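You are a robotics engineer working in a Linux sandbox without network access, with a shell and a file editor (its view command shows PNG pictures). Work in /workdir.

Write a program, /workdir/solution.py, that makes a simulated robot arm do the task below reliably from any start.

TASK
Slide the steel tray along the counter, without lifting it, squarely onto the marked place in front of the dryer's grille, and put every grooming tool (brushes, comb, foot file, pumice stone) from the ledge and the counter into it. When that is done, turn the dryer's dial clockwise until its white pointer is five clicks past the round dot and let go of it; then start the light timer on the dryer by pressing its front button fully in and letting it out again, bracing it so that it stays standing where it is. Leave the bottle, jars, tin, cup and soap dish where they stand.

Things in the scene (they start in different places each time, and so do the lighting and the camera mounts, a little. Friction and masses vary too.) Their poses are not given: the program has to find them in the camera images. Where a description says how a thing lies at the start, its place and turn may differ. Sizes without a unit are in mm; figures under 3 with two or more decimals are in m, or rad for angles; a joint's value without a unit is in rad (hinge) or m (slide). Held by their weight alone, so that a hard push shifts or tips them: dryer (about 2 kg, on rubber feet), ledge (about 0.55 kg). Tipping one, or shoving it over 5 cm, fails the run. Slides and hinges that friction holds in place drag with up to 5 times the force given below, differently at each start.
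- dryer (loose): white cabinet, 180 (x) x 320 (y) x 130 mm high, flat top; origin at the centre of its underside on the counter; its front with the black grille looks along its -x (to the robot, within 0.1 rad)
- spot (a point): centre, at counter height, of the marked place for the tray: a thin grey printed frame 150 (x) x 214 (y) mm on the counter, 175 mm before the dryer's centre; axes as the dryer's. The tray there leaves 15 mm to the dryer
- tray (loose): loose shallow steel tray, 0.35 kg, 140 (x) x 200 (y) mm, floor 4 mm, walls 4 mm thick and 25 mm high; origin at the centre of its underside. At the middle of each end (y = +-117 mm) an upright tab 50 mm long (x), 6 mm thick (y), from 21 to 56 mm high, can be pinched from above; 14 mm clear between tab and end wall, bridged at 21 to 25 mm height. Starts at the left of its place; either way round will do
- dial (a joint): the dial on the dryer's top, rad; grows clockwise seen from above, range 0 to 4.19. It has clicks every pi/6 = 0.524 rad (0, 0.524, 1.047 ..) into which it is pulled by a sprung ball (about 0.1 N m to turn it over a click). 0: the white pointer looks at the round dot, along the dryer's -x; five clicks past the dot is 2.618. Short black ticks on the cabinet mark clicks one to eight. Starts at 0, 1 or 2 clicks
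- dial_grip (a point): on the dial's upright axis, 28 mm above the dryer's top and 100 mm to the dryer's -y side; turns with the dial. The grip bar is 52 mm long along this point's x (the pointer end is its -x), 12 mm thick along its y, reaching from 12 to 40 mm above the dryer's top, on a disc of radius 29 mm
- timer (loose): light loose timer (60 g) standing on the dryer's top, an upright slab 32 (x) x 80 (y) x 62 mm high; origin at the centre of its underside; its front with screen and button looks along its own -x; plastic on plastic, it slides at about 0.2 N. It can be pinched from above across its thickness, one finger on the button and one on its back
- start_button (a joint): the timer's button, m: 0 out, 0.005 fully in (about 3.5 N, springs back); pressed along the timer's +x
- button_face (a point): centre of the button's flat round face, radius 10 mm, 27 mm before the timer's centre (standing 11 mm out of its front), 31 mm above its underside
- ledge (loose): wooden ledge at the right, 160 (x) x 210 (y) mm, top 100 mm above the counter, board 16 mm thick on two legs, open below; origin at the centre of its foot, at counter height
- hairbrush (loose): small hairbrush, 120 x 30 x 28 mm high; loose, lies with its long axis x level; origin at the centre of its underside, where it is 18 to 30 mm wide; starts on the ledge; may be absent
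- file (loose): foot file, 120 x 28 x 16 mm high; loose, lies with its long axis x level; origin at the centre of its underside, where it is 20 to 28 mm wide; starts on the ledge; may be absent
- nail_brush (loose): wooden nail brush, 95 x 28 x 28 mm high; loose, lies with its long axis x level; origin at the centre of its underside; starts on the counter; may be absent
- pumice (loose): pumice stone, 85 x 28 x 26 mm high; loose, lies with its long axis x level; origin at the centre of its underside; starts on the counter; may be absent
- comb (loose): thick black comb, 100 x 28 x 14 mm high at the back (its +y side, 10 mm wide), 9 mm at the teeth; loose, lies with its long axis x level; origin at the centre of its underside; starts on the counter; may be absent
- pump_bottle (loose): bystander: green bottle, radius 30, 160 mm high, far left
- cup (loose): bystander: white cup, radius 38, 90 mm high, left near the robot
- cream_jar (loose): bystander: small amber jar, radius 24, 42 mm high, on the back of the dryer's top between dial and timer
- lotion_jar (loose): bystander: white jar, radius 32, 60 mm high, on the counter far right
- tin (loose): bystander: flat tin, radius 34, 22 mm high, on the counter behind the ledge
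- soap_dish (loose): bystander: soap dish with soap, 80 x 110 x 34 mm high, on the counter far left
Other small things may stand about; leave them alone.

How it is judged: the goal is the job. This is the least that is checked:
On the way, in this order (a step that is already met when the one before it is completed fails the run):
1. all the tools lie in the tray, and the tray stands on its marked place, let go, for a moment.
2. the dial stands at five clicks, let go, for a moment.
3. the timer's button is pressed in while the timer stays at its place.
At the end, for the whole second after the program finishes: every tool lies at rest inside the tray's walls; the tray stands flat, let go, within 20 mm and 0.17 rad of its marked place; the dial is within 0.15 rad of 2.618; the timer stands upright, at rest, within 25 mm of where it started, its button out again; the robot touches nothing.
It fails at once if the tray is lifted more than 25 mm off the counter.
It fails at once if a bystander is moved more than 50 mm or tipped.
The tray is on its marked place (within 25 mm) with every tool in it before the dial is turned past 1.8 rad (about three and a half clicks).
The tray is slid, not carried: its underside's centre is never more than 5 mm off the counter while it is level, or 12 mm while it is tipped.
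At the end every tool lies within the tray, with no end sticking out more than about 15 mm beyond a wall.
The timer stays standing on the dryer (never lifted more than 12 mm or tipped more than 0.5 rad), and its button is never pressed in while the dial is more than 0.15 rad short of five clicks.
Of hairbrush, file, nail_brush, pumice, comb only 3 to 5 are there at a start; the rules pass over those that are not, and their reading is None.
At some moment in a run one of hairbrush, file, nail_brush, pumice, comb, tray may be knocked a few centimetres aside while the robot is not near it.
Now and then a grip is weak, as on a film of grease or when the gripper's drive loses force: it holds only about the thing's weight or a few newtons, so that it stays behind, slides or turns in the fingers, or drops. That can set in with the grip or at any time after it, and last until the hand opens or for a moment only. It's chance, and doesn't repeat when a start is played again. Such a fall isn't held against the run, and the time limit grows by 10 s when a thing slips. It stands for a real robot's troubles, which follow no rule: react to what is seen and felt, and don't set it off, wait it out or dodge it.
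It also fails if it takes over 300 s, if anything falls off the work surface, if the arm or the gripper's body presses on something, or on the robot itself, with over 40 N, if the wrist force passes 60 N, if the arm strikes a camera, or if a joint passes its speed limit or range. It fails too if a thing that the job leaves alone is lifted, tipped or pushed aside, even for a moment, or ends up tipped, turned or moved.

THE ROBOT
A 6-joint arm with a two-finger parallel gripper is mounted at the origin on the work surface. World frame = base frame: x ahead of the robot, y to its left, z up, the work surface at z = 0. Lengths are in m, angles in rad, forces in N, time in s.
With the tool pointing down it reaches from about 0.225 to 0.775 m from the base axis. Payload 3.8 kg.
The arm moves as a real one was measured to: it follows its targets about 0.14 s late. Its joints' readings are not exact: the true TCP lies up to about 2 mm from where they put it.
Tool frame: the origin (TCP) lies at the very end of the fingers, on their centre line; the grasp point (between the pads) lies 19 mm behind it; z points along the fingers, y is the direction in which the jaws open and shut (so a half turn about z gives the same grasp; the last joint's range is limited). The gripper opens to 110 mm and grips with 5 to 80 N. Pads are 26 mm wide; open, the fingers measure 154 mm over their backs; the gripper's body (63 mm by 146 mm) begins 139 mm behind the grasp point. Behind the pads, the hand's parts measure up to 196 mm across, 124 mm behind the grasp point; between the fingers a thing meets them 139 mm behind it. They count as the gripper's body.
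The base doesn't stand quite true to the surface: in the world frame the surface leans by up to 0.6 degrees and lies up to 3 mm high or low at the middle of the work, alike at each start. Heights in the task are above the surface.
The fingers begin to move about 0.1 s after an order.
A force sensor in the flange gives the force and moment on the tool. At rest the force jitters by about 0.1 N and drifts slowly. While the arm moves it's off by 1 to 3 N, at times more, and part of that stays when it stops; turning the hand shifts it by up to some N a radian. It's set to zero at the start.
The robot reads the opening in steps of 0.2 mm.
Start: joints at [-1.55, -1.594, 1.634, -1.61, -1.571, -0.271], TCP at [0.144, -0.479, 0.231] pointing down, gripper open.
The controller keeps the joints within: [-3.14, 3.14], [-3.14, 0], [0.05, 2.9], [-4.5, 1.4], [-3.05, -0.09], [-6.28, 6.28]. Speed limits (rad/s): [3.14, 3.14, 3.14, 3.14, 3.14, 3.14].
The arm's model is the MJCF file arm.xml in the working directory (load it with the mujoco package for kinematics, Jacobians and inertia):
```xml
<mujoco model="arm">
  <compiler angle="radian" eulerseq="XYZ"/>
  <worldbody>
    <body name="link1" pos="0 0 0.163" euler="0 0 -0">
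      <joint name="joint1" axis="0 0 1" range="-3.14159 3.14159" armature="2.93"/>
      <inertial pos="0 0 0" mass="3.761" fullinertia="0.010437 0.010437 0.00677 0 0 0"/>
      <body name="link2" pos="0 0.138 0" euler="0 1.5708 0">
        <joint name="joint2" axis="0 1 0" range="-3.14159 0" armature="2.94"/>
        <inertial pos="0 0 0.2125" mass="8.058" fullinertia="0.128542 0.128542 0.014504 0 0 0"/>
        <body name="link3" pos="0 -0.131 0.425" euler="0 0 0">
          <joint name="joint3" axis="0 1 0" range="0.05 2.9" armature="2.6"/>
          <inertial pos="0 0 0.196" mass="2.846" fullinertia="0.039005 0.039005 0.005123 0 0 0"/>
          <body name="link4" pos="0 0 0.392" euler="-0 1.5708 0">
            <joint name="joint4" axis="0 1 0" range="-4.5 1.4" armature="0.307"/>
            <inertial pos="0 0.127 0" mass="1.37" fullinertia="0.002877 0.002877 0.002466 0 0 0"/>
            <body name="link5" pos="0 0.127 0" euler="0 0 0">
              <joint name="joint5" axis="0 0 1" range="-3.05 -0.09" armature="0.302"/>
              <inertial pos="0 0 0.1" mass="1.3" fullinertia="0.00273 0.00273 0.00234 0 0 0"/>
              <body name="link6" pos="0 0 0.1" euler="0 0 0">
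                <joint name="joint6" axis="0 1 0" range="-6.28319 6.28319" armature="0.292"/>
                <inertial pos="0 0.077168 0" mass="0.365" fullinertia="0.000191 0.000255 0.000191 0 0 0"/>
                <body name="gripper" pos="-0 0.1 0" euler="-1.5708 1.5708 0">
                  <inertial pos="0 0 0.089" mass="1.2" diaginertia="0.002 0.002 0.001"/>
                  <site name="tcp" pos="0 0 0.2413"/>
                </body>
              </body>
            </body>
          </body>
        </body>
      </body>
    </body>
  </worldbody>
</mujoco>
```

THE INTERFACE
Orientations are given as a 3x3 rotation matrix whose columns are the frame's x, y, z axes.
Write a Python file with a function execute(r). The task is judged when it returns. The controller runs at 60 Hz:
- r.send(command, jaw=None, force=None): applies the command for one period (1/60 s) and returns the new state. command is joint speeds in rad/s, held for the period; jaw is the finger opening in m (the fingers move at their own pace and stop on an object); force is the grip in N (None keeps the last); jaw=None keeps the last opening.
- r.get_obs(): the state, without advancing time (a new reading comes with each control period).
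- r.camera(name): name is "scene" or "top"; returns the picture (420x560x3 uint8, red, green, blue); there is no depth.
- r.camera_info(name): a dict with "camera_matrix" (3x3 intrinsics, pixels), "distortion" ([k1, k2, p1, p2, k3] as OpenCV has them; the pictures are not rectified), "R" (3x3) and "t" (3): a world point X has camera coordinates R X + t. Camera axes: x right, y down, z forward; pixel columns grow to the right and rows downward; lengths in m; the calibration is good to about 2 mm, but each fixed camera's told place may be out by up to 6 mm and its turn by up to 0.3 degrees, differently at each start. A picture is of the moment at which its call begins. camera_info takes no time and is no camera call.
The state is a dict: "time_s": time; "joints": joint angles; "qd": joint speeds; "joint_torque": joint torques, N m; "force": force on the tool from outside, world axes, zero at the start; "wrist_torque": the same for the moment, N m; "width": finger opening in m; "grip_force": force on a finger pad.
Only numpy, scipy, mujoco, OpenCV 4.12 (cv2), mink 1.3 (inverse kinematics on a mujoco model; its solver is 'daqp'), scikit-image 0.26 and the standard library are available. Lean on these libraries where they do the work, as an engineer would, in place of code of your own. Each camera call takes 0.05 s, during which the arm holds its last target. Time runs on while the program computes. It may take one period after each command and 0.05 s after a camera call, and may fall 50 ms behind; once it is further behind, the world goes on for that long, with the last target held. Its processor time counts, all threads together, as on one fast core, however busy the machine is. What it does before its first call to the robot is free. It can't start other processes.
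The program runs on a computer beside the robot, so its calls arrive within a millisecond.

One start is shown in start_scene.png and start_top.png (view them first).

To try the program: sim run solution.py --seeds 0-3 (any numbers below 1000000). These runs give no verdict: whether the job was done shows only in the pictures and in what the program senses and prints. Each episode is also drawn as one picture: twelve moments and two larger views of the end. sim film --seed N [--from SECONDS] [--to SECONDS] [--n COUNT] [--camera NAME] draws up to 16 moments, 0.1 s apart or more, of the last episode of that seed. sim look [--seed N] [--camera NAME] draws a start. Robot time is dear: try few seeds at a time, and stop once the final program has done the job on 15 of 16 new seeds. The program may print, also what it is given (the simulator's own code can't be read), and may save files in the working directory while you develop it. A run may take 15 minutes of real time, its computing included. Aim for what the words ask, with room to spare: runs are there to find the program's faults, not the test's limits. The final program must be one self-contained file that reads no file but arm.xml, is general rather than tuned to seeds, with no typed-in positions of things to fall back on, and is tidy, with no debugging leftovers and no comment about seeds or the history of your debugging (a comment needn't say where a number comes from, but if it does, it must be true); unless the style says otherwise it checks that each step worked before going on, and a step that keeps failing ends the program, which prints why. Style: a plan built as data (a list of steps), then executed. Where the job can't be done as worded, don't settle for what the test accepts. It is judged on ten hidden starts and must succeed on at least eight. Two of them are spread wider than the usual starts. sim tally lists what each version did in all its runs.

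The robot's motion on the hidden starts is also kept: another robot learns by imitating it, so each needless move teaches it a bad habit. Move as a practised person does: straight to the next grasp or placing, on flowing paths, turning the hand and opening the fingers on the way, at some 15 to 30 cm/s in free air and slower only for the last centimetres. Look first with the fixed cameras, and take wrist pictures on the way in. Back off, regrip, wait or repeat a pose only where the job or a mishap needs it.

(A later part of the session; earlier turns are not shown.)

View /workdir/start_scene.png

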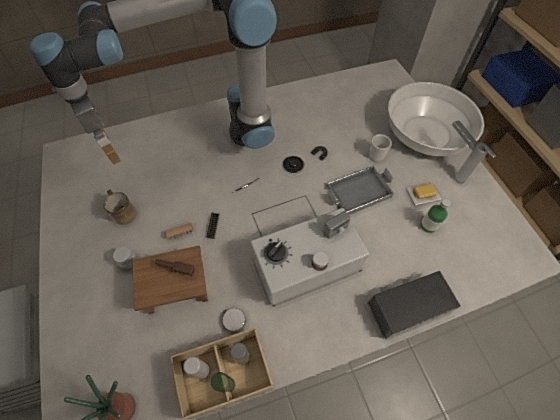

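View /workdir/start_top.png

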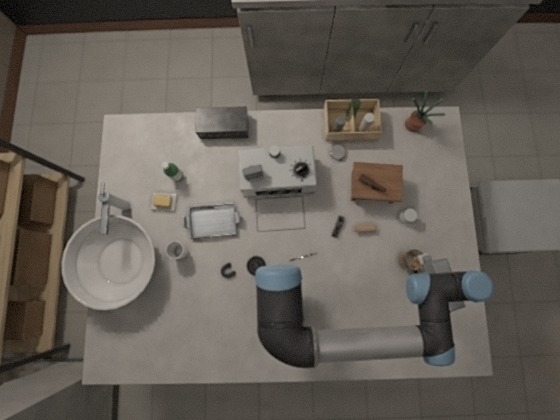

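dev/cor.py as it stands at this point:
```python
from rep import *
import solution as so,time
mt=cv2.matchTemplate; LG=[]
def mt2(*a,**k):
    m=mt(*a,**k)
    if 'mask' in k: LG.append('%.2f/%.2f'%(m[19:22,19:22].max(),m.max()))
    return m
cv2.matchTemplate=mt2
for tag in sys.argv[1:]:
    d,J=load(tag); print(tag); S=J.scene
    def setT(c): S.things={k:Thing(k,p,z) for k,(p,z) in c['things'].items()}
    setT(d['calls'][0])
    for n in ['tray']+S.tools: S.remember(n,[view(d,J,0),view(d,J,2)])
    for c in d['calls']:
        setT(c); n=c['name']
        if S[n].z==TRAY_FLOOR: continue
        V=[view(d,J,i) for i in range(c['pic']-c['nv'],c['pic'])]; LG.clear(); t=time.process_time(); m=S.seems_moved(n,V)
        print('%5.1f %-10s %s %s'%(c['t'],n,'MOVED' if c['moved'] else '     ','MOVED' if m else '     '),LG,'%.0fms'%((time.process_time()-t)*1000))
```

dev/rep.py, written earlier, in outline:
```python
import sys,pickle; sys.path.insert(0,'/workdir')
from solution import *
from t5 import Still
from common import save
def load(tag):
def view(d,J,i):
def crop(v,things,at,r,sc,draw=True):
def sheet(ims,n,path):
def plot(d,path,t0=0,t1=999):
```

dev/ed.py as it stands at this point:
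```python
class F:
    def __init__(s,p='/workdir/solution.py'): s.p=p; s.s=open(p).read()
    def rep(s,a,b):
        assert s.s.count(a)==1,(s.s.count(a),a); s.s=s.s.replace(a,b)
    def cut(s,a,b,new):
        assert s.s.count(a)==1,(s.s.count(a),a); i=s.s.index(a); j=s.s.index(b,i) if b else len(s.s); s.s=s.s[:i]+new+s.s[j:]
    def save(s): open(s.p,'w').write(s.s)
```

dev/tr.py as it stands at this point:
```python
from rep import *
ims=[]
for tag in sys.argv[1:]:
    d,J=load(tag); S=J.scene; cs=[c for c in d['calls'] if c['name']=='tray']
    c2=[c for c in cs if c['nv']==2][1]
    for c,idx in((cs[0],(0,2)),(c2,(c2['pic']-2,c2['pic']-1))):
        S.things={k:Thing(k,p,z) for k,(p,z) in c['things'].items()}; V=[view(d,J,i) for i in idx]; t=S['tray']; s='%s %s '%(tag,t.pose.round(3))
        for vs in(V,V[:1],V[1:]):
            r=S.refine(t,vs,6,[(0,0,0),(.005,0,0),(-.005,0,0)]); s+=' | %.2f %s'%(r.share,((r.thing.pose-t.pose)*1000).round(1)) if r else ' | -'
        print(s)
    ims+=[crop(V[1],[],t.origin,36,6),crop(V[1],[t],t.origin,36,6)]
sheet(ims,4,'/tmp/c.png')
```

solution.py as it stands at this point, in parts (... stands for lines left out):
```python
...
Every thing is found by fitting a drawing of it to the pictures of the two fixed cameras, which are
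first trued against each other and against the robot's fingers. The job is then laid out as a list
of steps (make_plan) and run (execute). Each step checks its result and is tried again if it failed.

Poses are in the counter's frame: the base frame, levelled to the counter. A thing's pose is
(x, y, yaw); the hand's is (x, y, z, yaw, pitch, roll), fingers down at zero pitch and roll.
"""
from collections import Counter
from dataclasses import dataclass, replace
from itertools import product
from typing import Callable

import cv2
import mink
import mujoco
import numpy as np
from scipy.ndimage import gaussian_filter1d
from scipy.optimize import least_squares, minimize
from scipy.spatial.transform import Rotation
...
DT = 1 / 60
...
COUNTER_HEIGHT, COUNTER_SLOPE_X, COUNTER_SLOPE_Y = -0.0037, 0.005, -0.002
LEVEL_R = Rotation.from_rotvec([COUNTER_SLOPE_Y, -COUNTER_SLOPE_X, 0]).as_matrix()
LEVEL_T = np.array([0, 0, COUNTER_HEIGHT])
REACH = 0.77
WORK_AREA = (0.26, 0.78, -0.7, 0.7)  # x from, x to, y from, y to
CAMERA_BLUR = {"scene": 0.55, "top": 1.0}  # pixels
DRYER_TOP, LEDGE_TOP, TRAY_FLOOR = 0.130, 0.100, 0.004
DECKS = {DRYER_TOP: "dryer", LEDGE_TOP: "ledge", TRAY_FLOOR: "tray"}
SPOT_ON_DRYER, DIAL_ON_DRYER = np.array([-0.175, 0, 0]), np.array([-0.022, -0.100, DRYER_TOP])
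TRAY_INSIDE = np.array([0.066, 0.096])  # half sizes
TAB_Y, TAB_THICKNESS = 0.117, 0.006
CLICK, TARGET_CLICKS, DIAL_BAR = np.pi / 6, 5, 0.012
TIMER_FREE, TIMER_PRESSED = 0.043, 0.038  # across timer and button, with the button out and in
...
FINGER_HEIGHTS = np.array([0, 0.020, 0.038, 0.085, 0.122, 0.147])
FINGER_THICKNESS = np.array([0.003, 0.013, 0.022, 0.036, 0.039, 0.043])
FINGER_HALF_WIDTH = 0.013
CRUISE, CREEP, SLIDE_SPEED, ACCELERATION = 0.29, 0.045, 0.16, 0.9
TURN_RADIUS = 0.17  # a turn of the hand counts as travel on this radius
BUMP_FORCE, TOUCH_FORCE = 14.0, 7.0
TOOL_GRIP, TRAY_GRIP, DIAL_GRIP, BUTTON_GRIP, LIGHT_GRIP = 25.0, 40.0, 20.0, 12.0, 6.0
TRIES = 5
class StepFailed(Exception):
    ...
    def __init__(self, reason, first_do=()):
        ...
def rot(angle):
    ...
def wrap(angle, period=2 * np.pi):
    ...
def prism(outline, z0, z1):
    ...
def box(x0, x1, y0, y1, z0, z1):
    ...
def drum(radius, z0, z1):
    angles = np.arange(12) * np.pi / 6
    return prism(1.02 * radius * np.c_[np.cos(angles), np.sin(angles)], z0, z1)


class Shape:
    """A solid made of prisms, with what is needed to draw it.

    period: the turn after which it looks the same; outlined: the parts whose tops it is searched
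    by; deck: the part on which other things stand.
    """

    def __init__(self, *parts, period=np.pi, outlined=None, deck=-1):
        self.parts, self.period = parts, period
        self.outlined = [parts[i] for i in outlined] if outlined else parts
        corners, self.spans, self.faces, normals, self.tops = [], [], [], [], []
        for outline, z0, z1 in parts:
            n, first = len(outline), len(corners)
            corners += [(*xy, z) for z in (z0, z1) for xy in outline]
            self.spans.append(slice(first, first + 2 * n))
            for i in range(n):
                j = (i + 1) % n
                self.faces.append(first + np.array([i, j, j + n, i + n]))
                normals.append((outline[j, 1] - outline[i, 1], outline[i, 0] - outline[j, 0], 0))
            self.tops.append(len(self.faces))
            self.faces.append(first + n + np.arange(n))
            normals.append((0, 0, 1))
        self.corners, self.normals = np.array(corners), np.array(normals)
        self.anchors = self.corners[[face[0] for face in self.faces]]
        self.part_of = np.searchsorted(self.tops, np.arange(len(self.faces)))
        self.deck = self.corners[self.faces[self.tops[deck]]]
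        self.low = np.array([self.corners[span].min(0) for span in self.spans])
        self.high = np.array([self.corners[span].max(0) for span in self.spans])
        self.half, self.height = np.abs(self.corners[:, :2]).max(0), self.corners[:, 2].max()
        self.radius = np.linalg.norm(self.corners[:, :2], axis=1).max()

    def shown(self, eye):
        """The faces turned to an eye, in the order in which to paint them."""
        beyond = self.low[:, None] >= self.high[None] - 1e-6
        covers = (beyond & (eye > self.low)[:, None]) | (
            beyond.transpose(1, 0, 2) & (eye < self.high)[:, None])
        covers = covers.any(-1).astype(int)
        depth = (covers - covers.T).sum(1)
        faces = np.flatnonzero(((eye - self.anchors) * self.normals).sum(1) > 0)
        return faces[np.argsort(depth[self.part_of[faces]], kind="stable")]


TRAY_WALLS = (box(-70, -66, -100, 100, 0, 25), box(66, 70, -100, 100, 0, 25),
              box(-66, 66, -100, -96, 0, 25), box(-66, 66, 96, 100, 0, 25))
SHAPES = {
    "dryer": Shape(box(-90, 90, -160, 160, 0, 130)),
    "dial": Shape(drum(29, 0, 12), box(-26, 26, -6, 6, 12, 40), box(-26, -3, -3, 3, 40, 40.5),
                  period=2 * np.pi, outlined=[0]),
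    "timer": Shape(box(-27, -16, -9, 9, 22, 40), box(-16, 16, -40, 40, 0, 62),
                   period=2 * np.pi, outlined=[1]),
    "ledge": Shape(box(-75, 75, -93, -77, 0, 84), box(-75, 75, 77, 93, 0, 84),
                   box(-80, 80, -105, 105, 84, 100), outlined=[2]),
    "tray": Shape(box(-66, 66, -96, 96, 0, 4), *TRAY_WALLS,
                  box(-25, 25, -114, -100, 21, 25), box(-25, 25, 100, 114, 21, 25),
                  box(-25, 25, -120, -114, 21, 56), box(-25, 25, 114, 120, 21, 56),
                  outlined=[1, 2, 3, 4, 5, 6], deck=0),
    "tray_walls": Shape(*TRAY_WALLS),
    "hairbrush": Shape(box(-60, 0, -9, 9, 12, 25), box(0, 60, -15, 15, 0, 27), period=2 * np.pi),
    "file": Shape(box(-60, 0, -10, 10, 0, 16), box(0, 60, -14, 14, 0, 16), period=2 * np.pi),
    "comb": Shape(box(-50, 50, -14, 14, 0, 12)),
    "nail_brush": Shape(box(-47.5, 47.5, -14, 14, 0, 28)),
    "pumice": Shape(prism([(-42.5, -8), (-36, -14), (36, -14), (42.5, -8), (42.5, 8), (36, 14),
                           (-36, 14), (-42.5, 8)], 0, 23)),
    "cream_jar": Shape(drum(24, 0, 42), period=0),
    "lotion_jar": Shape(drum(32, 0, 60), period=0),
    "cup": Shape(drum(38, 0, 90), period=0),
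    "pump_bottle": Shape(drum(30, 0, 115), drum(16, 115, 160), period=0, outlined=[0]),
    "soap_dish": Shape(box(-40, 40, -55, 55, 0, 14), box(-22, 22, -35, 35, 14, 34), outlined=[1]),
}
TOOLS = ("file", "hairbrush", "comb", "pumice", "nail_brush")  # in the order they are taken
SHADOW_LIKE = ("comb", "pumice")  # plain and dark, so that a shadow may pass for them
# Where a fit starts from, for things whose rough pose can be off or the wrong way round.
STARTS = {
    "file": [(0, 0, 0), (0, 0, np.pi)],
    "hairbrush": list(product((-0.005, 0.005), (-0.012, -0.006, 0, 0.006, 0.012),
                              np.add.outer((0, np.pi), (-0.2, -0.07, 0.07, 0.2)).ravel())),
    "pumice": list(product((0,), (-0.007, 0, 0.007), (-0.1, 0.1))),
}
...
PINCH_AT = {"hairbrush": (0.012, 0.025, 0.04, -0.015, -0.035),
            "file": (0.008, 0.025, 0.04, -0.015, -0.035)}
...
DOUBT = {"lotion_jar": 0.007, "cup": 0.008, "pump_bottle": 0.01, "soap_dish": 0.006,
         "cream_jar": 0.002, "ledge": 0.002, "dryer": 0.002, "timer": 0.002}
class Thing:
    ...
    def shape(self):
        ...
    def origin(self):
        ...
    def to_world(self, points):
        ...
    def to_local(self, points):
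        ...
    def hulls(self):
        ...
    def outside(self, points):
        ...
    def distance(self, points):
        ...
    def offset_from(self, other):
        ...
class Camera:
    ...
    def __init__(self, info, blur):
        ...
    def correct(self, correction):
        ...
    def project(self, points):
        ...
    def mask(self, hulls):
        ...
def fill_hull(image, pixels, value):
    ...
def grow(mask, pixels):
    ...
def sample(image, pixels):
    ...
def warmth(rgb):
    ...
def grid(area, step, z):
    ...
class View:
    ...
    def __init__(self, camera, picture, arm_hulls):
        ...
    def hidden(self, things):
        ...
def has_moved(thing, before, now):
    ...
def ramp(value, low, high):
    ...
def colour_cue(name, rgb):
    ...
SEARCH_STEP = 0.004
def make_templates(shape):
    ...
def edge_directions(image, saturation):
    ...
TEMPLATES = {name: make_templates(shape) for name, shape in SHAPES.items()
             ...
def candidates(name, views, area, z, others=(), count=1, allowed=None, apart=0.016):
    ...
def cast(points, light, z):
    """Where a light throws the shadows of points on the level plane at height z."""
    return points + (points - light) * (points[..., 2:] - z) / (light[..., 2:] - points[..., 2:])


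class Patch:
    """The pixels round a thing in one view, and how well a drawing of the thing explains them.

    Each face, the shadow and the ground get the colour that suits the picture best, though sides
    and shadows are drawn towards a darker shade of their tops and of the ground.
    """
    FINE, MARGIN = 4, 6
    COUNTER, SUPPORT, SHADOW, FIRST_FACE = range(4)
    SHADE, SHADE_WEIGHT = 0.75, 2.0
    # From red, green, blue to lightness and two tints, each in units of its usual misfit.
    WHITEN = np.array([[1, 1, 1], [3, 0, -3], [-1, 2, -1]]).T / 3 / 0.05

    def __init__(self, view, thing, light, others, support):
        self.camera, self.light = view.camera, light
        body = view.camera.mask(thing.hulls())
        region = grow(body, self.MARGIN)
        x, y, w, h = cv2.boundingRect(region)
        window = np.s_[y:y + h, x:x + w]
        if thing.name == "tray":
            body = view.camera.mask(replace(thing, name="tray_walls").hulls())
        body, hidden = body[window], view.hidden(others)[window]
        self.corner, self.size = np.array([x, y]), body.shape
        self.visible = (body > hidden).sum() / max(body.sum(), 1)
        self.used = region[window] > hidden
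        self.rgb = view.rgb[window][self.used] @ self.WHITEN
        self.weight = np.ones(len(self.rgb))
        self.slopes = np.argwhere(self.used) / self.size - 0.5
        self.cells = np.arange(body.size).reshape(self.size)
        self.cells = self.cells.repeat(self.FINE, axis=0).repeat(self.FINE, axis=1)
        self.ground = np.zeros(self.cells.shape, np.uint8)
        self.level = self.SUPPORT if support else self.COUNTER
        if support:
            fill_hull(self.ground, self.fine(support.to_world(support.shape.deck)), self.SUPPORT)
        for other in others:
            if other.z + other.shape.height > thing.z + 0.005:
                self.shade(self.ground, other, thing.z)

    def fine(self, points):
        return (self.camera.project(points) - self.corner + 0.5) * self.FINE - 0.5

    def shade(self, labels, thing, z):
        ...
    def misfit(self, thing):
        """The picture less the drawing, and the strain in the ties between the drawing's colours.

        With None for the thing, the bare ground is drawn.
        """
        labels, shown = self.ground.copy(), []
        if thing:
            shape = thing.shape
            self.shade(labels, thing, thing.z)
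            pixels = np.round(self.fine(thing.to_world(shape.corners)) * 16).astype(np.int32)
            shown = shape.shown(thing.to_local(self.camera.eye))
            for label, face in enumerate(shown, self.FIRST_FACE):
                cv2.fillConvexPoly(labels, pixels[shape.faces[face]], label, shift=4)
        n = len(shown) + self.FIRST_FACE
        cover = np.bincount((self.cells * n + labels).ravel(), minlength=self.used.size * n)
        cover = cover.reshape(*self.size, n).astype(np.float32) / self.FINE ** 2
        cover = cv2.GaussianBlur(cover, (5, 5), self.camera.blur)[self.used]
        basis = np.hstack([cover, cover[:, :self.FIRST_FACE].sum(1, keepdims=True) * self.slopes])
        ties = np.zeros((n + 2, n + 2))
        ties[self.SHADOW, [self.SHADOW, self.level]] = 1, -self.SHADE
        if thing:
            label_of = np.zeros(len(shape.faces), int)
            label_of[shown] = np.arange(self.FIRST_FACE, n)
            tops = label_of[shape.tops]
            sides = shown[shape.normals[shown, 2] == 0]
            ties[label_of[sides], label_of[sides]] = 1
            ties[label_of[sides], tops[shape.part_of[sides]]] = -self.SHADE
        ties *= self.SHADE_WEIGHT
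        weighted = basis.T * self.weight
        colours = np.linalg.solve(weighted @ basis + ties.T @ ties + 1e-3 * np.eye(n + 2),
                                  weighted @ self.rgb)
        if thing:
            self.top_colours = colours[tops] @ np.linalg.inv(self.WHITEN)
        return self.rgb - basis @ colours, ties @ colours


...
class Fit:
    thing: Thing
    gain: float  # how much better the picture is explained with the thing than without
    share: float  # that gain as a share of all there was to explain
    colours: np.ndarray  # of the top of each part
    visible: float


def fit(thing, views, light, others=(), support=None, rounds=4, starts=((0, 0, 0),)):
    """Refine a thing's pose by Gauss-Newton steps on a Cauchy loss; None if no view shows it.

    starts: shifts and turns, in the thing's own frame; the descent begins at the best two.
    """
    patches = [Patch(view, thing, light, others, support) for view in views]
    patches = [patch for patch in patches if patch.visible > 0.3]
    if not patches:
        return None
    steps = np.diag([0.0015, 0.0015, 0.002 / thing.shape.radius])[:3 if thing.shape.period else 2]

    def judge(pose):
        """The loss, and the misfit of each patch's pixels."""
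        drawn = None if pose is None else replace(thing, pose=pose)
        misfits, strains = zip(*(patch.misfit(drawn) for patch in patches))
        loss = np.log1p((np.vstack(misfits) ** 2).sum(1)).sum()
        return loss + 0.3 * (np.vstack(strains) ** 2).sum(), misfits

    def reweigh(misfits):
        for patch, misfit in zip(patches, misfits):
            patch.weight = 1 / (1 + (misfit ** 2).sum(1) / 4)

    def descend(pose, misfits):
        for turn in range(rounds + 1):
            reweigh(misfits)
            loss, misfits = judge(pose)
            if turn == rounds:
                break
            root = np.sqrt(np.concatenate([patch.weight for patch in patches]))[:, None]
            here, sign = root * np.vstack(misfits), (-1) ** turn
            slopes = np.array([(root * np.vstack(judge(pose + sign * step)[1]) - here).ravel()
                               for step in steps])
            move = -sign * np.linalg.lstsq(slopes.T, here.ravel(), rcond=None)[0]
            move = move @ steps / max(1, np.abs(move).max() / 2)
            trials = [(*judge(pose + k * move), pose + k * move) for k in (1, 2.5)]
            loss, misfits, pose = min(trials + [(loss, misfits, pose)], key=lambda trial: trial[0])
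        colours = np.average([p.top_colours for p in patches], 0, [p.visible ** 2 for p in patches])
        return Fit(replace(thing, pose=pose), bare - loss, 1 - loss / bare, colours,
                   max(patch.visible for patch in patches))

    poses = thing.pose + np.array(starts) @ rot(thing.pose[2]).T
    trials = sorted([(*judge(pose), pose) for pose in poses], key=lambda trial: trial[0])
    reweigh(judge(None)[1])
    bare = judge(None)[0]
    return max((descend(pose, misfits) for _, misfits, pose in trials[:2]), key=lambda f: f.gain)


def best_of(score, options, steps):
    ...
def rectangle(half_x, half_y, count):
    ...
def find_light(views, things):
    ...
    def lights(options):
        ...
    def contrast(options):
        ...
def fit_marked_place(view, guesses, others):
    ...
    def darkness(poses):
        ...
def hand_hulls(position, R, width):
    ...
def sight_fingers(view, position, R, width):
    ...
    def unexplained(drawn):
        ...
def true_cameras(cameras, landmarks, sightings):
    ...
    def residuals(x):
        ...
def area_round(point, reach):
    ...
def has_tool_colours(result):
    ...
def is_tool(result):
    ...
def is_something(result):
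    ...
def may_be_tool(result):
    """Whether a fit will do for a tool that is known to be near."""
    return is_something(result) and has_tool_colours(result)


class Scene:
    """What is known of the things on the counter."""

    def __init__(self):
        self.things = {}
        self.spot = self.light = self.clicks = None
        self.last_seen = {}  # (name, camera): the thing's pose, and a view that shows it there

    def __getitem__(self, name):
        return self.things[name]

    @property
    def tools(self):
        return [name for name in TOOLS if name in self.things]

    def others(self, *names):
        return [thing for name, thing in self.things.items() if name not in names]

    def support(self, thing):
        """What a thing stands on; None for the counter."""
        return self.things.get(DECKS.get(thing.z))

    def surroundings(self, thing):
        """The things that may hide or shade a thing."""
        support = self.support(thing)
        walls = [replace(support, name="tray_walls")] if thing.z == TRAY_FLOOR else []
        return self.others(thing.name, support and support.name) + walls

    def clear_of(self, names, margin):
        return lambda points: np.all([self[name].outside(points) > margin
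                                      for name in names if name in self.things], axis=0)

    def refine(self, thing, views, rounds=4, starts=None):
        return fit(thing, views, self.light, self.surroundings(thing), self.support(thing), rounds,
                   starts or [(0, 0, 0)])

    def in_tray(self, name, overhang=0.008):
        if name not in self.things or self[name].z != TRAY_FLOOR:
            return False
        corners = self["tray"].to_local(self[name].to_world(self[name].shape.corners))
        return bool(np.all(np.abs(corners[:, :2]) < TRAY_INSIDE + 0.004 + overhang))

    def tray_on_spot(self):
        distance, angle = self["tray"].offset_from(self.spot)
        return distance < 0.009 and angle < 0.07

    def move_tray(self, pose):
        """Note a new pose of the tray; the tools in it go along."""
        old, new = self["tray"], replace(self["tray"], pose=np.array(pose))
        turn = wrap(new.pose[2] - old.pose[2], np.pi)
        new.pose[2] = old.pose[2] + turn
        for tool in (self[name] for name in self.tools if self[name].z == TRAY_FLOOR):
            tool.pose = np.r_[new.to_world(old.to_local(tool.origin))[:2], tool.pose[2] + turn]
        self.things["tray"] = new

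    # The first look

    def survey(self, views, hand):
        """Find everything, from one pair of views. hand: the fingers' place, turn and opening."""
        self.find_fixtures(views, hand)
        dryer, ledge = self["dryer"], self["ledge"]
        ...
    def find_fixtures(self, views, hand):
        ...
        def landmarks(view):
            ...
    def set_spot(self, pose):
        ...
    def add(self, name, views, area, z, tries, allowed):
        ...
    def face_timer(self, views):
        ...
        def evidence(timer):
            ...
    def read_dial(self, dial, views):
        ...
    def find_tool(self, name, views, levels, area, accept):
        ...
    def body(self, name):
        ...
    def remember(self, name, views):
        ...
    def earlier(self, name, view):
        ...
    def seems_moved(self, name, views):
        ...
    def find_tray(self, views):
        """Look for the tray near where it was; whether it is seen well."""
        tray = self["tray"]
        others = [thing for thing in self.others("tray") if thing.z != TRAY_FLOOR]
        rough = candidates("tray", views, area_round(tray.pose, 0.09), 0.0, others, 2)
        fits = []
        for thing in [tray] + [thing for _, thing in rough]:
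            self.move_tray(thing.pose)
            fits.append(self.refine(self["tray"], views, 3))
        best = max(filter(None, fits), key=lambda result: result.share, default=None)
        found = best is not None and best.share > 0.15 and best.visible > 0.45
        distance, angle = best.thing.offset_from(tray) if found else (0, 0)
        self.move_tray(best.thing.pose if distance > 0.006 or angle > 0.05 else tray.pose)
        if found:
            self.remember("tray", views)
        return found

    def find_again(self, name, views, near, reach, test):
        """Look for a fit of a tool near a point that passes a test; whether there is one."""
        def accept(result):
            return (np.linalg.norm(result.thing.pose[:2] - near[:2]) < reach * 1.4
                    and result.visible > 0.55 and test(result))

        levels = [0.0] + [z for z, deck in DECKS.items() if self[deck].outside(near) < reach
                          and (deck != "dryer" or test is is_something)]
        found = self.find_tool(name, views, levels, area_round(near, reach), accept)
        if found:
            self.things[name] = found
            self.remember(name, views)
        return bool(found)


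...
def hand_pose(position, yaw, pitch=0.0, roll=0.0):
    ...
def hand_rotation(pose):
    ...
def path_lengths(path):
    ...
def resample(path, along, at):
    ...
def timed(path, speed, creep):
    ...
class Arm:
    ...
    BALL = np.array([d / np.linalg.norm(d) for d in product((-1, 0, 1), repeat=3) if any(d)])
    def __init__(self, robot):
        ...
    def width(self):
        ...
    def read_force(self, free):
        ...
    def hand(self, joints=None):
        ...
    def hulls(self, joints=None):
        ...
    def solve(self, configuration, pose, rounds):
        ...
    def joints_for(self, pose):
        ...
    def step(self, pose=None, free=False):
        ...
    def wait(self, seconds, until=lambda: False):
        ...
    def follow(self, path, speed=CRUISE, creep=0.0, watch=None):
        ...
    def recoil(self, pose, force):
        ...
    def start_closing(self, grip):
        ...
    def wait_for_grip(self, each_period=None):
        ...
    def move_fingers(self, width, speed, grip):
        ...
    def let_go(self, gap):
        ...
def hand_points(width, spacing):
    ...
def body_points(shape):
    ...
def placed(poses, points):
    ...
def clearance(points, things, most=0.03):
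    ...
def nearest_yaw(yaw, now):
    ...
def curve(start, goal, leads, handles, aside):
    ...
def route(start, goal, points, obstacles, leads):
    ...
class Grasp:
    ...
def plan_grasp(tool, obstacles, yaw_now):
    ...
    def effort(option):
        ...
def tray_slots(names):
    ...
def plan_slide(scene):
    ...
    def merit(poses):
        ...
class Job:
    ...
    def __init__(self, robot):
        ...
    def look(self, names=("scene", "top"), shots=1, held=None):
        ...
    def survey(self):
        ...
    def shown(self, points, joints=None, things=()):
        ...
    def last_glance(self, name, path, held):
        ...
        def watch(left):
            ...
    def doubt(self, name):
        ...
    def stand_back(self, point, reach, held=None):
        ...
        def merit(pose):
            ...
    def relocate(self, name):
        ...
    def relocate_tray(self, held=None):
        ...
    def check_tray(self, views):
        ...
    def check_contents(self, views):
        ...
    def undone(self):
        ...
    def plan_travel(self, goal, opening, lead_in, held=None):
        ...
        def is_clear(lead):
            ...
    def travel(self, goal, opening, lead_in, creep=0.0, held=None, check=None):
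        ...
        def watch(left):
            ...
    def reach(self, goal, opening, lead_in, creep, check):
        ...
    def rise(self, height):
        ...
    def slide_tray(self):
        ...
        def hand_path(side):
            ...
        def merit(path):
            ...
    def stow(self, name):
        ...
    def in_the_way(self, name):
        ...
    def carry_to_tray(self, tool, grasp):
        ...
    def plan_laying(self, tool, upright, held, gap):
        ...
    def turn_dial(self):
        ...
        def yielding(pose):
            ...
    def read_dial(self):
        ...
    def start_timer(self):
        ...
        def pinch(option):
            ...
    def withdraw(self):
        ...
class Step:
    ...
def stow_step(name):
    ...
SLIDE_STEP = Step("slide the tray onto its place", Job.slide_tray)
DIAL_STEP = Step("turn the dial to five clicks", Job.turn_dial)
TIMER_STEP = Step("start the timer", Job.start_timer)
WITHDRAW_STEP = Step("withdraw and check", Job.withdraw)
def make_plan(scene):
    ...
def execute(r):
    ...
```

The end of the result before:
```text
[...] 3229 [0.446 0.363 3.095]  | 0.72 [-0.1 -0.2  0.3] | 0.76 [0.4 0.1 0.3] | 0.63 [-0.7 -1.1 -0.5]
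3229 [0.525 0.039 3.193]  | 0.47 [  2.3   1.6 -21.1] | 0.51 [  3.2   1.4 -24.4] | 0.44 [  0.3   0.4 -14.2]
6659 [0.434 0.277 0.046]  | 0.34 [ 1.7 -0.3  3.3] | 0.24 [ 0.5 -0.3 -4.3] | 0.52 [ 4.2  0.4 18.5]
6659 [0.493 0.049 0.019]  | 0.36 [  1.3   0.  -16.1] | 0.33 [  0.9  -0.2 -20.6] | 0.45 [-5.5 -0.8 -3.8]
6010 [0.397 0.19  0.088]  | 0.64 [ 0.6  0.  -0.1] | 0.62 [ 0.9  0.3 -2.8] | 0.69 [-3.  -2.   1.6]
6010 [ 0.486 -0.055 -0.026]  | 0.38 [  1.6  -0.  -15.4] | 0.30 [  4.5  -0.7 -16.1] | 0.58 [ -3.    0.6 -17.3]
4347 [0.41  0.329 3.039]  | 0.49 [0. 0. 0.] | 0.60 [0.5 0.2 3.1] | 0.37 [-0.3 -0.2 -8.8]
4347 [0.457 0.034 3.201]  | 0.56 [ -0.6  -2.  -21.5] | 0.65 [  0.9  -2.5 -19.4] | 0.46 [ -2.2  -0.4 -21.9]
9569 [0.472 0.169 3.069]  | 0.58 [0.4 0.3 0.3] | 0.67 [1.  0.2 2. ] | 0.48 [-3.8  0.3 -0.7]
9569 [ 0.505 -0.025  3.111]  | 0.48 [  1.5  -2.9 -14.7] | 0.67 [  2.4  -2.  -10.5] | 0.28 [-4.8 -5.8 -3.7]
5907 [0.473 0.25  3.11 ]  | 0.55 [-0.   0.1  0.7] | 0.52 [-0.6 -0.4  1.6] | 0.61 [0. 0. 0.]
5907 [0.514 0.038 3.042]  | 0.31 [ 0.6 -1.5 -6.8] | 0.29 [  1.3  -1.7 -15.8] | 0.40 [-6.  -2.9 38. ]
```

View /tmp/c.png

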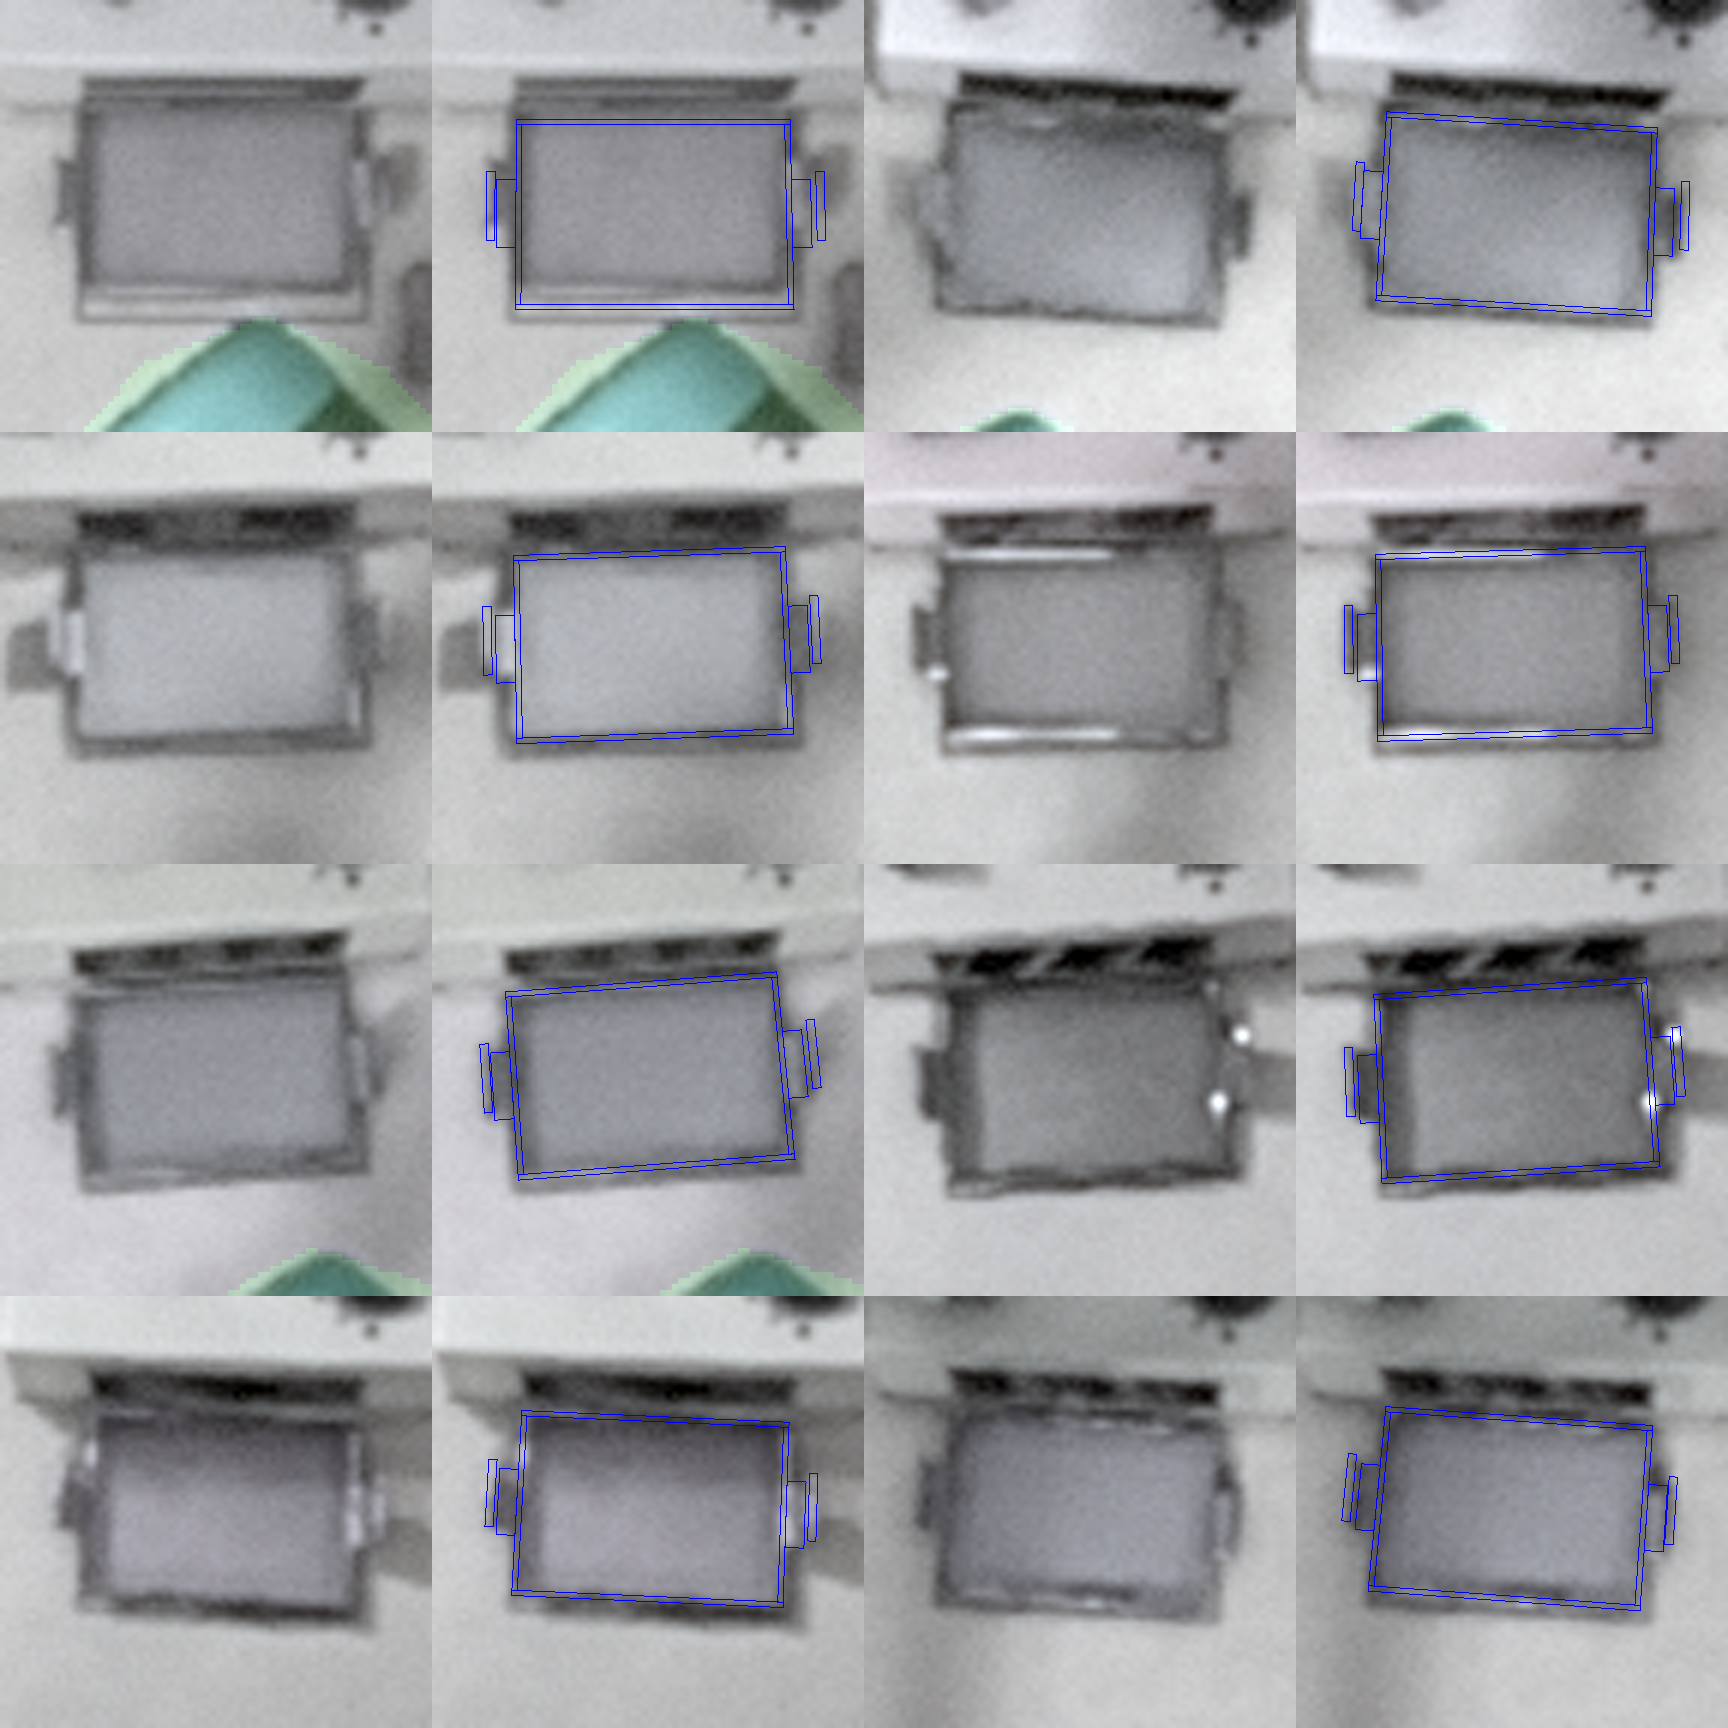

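```bash
cd /workdir && sim film --seed 100 --from 6.4 --to 8.2 --n 12 --camera scene
```

```text
picture: /workdir/pics/part_0_100.png
```

View /workdir/pics/part_0_100.png

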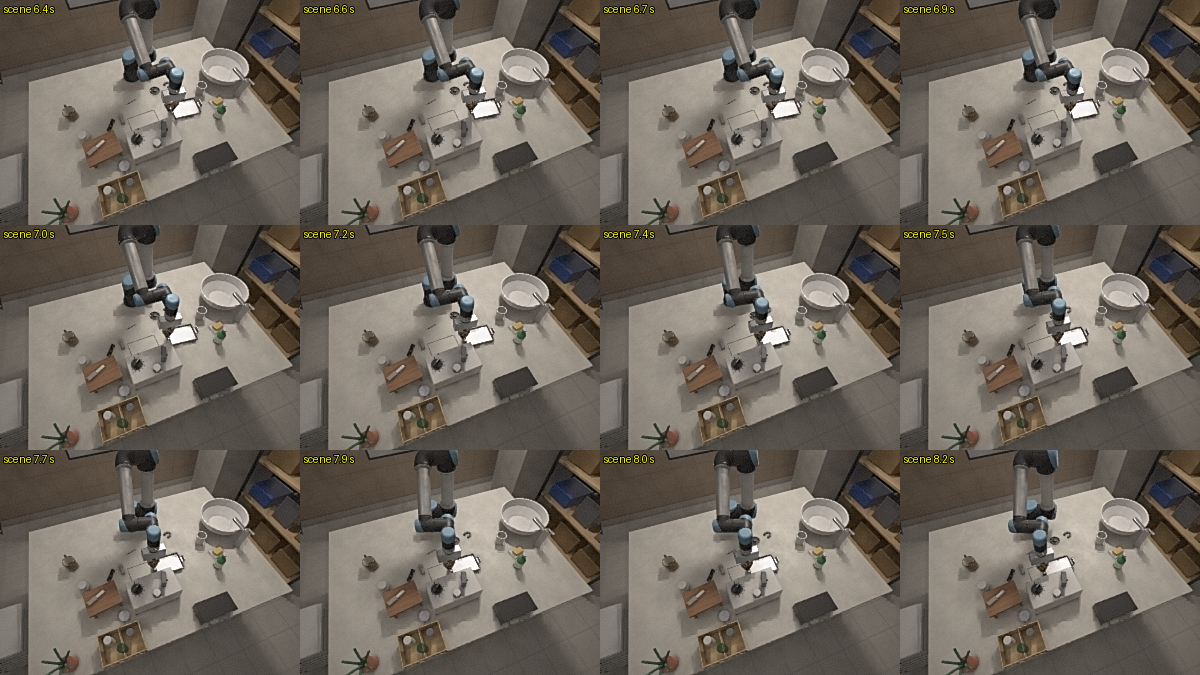

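```bash
cd /workdir && export OPENBLAS_NUM_THREADS=1 OMP_NUM_THREADS=1; python dev/cor.py 2541 8228 3229 6659; cat > /tmp/x.py <<'E'
import sys; sys.path.insert(0,'/workdir/dev')
from rep import *
import time
for tag in '2541 8228 3229 6659 6010 4347 9569 5907'.split():
  d,J=load(tag); S=J.scene
  for c in d['calls']:
    if c['name']=='tray' and c['nv']==2:
        S.things={k:Thing(k,p,z) for k,(p,z) in c['things'].items()}; V=[view(d,J,i) for i in (c['pic']-2,c['pic']-1)]; p=S['tray'].pose.copy(); t=time.process_time()
        f=S.find_tray(V); print(tag,'%.1f'%c['t'],f,((S['tray'].pose-p)*1000).round(1),'%.2fs'%(time.process_time()-t))
E
python /tmp/x.py
```

```text
2541
  5.3 tray                   ['0.96/0.96'] 3ms
  9.2 tray                   [] 36ms
 10.7 file                   ['0.96/0.96'] 2ms
 11.5 tray                   ['0.46/0.46', '0.43/0.55'] 45ms
 13.4 tray                   ['0.96/0.96'] 3ms
 15.6 comb                   ['0.94/0.94'] 2ms
 16.5 tray                   ['0.92/0.92', '0.89/0.89'] 6ms
 17.9 tray                   ['0.90/0.90'] 3ms
 19.9 pumice                 ['0.95/0.95'] 2ms
 20.8 tray                   ['0.91/0.91', '0.95/0.95'] 5ms
 22.0 tray                   ['0.91/0.91'] 3ms
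 25.4 tray                   ['0.95/0.95'] 3ms
 33.7 tray                   ['0.81/0.81', '0.90/0.90'] 6ms
8228
  5.4 tray                   ['0.86/0.86'] 3ms
  9.4 tray                   [] 36ms
 10.5 file                   ['0.99/0.99'] 3ms
 11.3 tray                   ['0.94/0.94', '0.81/0.81'] 6ms
 12.8 tray                   ['0.92/0.92'] 3ms
 15.5 hairbrush              ['0.99/0.99'] 2ms
 16.5 tray                   ['0.90/0.90', '0.79/0.79'] 5ms
 18.3 tray                   ['0.86/0.86'] 3ms
 20.8 comb                   ['0.98/0.98'] 2ms
 21.5 tray                   ['0.86/0.86', '0.78/0.78'] 6ms
 23.1 tray                   ['0.88/0.88'] 3ms
 26.3 tray                   ['0.88/0.88', '0.78/0.78'] 5ms
 35.7 tray                   ['0.81/0.81', '0.83/0.83'] 6ms
3229
  5.8 tray                   ['0.94/0.94'] 3ms
  9.7 tray       MOVED MOVED [] 16ms
 11.4 file                   ['0.99/0.99'] 2ms
 12.2 tray                   [] 32ms
 13.9 tray                   ['0.92/0.92'] 3ms
 16.4 hairbrush              ['0.96/0.96'] 2ms
 17.4 tray                   ['0.90/0.90', '0.74/0.74'] 5ms
 18.8 tray                   ['0.86/0.86'] 3ms
 21.3 comb                   ['0.99/0.99'] 2ms
 22.2 tray                   ['0.83/0.83', '0.67/0.67'] 5ms
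 24.8 tray                   ['0.98/0.98', '0.98/0.98'] 5ms
 26.3 comb                   [] 8ms
 27.0 tray                   ['0.99/0.99', '0.99/0.99'] 6ms
 29.0 tray                   ['0.98/0.98'] 3ms
 31.7 pumice     MOVED MOVED ['0.31/0.70'] 2ms
 32.4 pumice                 [] 8ms
 33.4 tray                   ['0.95/0.95', '0.97/0.97'] 6ms
 35.3 tray                   ['0.97/0.97'] 3ms
 37.8 nail_brush             ['0.98/0.98'] 2ms
 38.8 tray                   ['0.97/0.97', '0.96/0.96'] 6ms
 40.4 tray                   ['0.98/0.98'] 3ms
 43.6 tray                   ['0.84/0.84'] 4ms
 53.2 tray                   ['0.83/0.83', '0.90/0.90'] 6ms
6659
  5.5 tray                   ['0.99/0.99'] 2ms
  8.8 tray                   [] 14ms
  9.7 hairbrush              ['0.92/0.92'] 2ms
 10.7 tray                   ['0.99/0.99', '0.97/0.97'] 4ms
 12.0 tray                   ['0.98/0.98'] 2ms
 15.3 comb                   ['0.99/0.99'] 2ms
 16.0 tray                   ['0.96/0.96', '0.89/0.89'] 5ms
 18.6 tray                   ['0.95/0.95'] 3ms
 21.7 pumice                 ['0.98/0.98'] 2ms
 22.7 tray                   ['0.96/0.96', '0.90/0.90'] 6ms
 24.8 tray                   ['0.94/0.94'] 3ms
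 27.2 nail_brush             ['0.88/0.88'] 2ms
 28.2 tray                   ['0.89/0.89', '0.67/0.67'] 6ms
 29.6 tray                   ['0.96/0.96'] 3ms
 32.8 tray                   ['0.85/0.85'] 4ms
 41.3 tray                   ['0.87/0.87', '0.94/0.94'] 6ms
2541 9.2 True [0. 0. 0.] 0.33s
2541 11.5 True [  5.7   4.  -21.2] 0.29s
2541 16.5 True [  6.8   2.6 -31.3] 0.29s
2541 20.8 True [ 12.5   4.6 -10.5] 0.27s
2541 25.4 True [  9.4   2.  -37.7] 0.18s
2541 33.7 True [14.3  4.5  9.1] 0.27s
8228 9.4 True [0. 0. 0.] 0.27s
8228 11.3 True [0. 0. 0.] 0.30s
8228 16.5 True [0. 0. 0.] 0.29s
8228 21.5 True [0. 0. 0.] 0.28s
8228 26.3 True [0. 0. 0.] 0.24s
8228 35.7 True [0. 0. 0.] 0.27s
3229 9.7 True [0. 0. 0.] 0.24s
3229 12.2 True [0. 0. 0.] 0.29s
3229 17.4 True [0. 0. 0.] 0.29s
3229 22.2 True [0. 0. 0.] 0.29s
3229 24.8 True [0. 0. 0.] 0.25s
3229 27.0 True [0. 0. 0.] 0.32s
3229 33.4 True [0. 0. 0.] 0.28s
3229 38.8 True [0. 0. 0.] 0.34s
3229 43.6 True [0. 0. 0.] 0.19s
3229 53.2 True [0. 0. 0.] 0.27s
6659 8.8 True [ -7.6  -0.6 -19.5] 0.21s
6659 10.7 True [0. 0. 0.] 0.36s
6659 16.0 True [0. 0. 0.] 0.41s
6659 22.7 True [0. 0. 0.] 0.42s
6659 28.2 True [0. 0. 0.] 0.40s
6659 32.8 True [5.8 7.4 7.7] 0.27s
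6659 41.3 True [0. 0. 0.] 0.39s
6010 10.1 True [0. 0. 0.] 0.41s
6010 12.5 True [0. 0. 0.] 0.44s
6010 17.1 True [0. 0. 0.] 0.43s
6010 18.9 True [0. 0. 0.] 0.43s
6010 23.8 True [0. 0. 0.] 0.41s
6010 29.5 True [0. 0. 0.] 0.40s
6010 34.5 True [ -4.6   4.  -43.1] 0.27s
6010 43.3 True [0. 0. 0.] 0.39s
4347 9.6 True [ -5.5  -6.7 -74.8] 0.27s
4347 11.3 True [0. 0. 0.] 0.44s
4347 16.4 True [0. 0. 0.] 0.43s
4347 21.9 True [0. 0. 0.] 0.42s
4347 24.8 True [ -5.3  -5.8 -73.1] 0.36s
4347 27.3 True [0. 0. 0.] 0.41s
4347 33.7 True [0. 0. 0.] 0.40s
4347 39.5 True [0. 0. 0.] 0.36s
4347 44.5 True [    0.      0.  -3141.6] 0.24s
4347 52.6 True [0. 0. 0.] 0.35s
9569 9.4 True [0. 0. 0.] 0.37s
9569 11.3 True [0. 0. 0.] 0.41s
9569 18.6 True [-4.8 -7.4 29.5] 0.34s
9569 21.7 True [0. 0. 0.] 0.43s
9569 27.1 True [0. 0. 0.] 0.42s
9569 33.0 True [0. 0. 0.] 0.40s
9569 38.3 True [-11.6  36.1  -2.5] 0.40s
9569 44.0 False [0. 0. 0.] 0.31s
9569 46.1 True [0. 0. 0.] 0.26s
9569 54.0 True [0. 0. 0.] 0.39s
5907 8.4 True [0. 0. 0.] 0.39s
5907 10.6 True [0. 0. 0.] 0.44s
5907 16.4 True [0. 0. 0.] 0.42s
5907 22.6 True [0. 0. 0.] 0.41s
5907 27.9 True [0. 0. 0.] 0.26s
5907 35.6 True [0. 0. 0.] 0.40s
```

```bash
cd /workdir/dev && cat > e4.py <<'E'
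from ed import F
f=F()
R=f.rep
R("COUNTER, SUPPORT, SHADOW, FIRST_FACE = range(4)","COUNTER, SUPPORT, SHADOW, PRINT, FIRST_FACE = range(5)")
R("def __init__(self, view, thing, light, others, support):","def __init__(self, view, thing, light, others, support, spot):")
R('''                self.shade(self.ground, other, thing.z)
''','''                self.shade(self.ground, other, thing.z)
        self.printed = np.zeros(self.cells.shape, np.uint8)
        if spot and not support:
            for strip in FRAME:
                fill_hull(self.printed, self.fine(spot.to_world(strip)), 1)
''')
R('''            self.shade(labels, thing, thing.z)
            pixels''','''            self.shade(labels, thing, thing.z)
        labels[self.printed > 0] = self.PRINT
        if thing:
            pixels''')
R('''        if thing:
            shape = thing.shape
            self.shade(labels''','''        if thing:
            self.shade(labels''')
R('''        if thing:
            pixels = np.round(self''','''        if thing:
            shape = thing.shape
            pixels = np.round(self''')
R("        ties[self.SHADOW, [self.SHADOW, self.level]] = 1, -self.SHADE\n","""        for label in (self.SHADOW, self.PRINT):
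            ties[label, [label, self.level]] = 1, -self.SHADE
""")
R("def fit(thing, views, light, others=(), support=None, rounds=4, starts=((0, 0, 0),)):","def fit(thing, views, light, others, support, spot, rounds, starts):")
R("Patch(view, thing, light, others, support) for","Patch(view, thing, light, others, support, spot) for")
R('''self.support(thing), rounds,
                   starts or''','''self.support(thing),
                   self.spot, rounds, starts or''')
R('''SHAPES = {
''','''# The four lines of the printed frame.
FRAME = [np.array(list(product(xs, ys, [0]))) / 1000 for side in (-1, 1) for xs, ys in
         (((73.5 * side, 76.5 * side), (-108.5, 108.5)), ((-75, 75), (105.5 * side, 108.5 * side)))]
SHAPES = {
''')
R('''    "pumice": list(''','''    "tray": list(product((-0.01, -0.005, 0, 0.005, 0.01), (-0.005, 0, 0.005), (0,))),
    "pumice": list(''')
f.cut('''        tray = self["tray"]
        others = [thing''','''    def find_again''','''        tray = self["tray"]
        others = [thing for thing in self.others("tray") if thing.z != TRAY_FLOOR]
        rough = candidates("tray", views, area_round(tray.pose, 0.09), 0.0, others, 2)

        def fit_at(thing, rounds, starts=None):
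            trial = copy(self)
            trial.move_tray(thing.pose)
            return trial.refine(trial["tray"], views, rounds, starts)

        fits = [fit_at(thing, 1) for thing in [tray] + [thing for _, thing in rough]]
        best = max(filter(None, fits), key=lambda result: result.share, default=None)
        best = best and fit_at(best.thing, 3, STARTS["tray"])
        if not best or best.share < 0.15 or best.visible < 0.45:
            return False
        distance, angle = best.thing.offset_from(tray)
        if distance > 0.006 or angle > 0.05:
            self.move_tray(best.thing.pose)
        self.remember("tray", views)
        return True

''')
f.cut('''        for tool in (self[name] for name in self.tools if''','''    # The first look''','''        self.things = {**self.things, "tray": new}
        for tool in (self[name] for name in self.tools if self[name].z == TRAY_FLOOR):
            place = new.to_world(old.to_local(tool.origin))
            self.things[tool.name] = replace(tool, pose=np.r_[place[:2], tool.pose[2] + turn])

''')
R("from collections import Counter\n","from collections import Counter\nfrom copy import copy\n")
f.save()
E
python e4.py; cd ..; export OPENBLAS_NUM_THREADS=1 OMP_NUM_THREADS=1;  python dev/tr.py 2541 8228 3229 6659 6010 4347 9569 5907; python /tmp/x.py | grep -v 'True \[0. 0. 0.\]'
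```

```text
2541 [0.47  0.272 3.032]  | 0.61 [ 1.6 -0.6  0.2] | 0.63 [1.6 0.1 3.1] | 0.58 [-3.2  0.1  7.1]
2541 [ 0.468 -0.053  3.163]  | 0.31 [17.2  4.  11.8] | 0.26 [16.9  5.1 12.1] | 0.48 [11.1  0.9  2.9]
8228 [0.398 0.239 3.065]  | 0.60 [0.2 0.1 1.2] | 0.60 [ 1.9 -0.2  0. ] | 0.64 [-3.7  1.  -1. ]
8228 [ 0.464 -0.105  3.109]  | 0.33 [-1.2  1.7 -4. ] | 0.38 [ 1.  -5.1 -8.7] | 0.32 [-5.1  1.4  9. ]
3229 [0.446 0.363 3.095]  | 0.72 [-0.1 -0.2  0.3] | 0.76 [0.4 0.1 0.3] | 0.63 [-0.8 -1.3 -0.4]
3229 [0.525 0.039 3.193]  | 0.43 [  3.1   1.6 -15.1] | 0.48 [  3.8   1.8 -18.5] | 0.37 [ 2.8  2.5 -9.8]
6659 [0.434 0.277 0.046]  | 0.35 [2.7 0.  2.4] | 0.24 [0. 0. 0.] | 0.54 [ 4.3  0.5 19.4]
6659 [0.493 0.049 0.019]  | 0.34 [  1.2  -0.5 -15.9] | 0.32 [  0.8  -0.2 -21.5] | 0.43 [-6.4 -0.8  0.7]
6010 [0.397 0.19  0.088]  | 0.64 [ 0.9 -0.5 -1.9] | 0.62 [ 0.2  0.2 -1. ] | 0.70 [-2.9 -1.5  4.9]
6010 [ 0.486 -0.055 -0.026]  | 0.36 [  2.1  -0.2 -16.6] | 0.26 [  4.6  -0.2 -16.1] | 0.57 [ -1.9  -1.3 -15.9]
4347 [0.41  0.329 3.039]  | 0.49 [0. 0. 0.] | 0.60 [0.5 0.2 3.1] | 0.37 [-0.3 -0.2 -8.8]
4347 [0.457 0.034 3.201]  | 0.56 [  0.4  -2.6 -21.8] | 0.63 [  0.9  -2.3 -18.1] | 0.47 [ -0.7  -3.  -24.5]
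9569 [0.472 0.169 3.069]  | 0.58 [0.3 0.1 0. ] | 0.67 [1.  0.1 1.8] | 0.47 [-3.9  0.3 -1.3]
9569 [ 0.505 -0.025  3.111]  | 0.44 [  1.3  -3.1 -12.9] | 0.64 [ 2.5 -2.2 -8.1] | 0.25 [-4.7 -4.7 -0.9]
5907 [0.473 0.25  3.11 ]  | 0.56 [0. 0. 0.] | 0.51 [-0.5 -0.2  1.8] | 0.62 [0. 0. 0.]
5907 [0.514 0.038 3.042]  | 0.29 [ 1.2 -1.6 -5. ] | 0.25 [  1.3  -1.9 -16.8] | 0.36 [-0.6 -4.2 25.2]
2541 11.5 True [16.6  4.9 11.6] 0.50s
2541 16.5 True [14.9  4.6  4.3] 0.39s
2541 20.8 True [17.7  4.5  5.8] 0.34s
2541 25.4 True [ 10.5   0.7 -24.1] 0.22s
2541 33.7 True [15.   3.4 11.2] 0.34s
3229 17.4 True [2.  8.3 5.7] 0.43s
6659 8.8 True [ -6.9  -1.4 -12.6] 0.25s
6659 32.8 True [ 5.   7.8 -5.2] 0.24s
6010 43.3 True [  0.6   6.9 -26.7] 0.33s
4347 9.6 True [ -1.7  -7.3 -32.9] 0.21s
4347 24.8 True [ -0.2  -7.  -23. ] 0.28s
9569 18.6 True [-4.5 -6.3 10.4] 0.31s
9569 38.3 True [-11.7  35.5  -0.6] 0.44s
9569 44.0 False [0. 0. 0.] 0.30s
```

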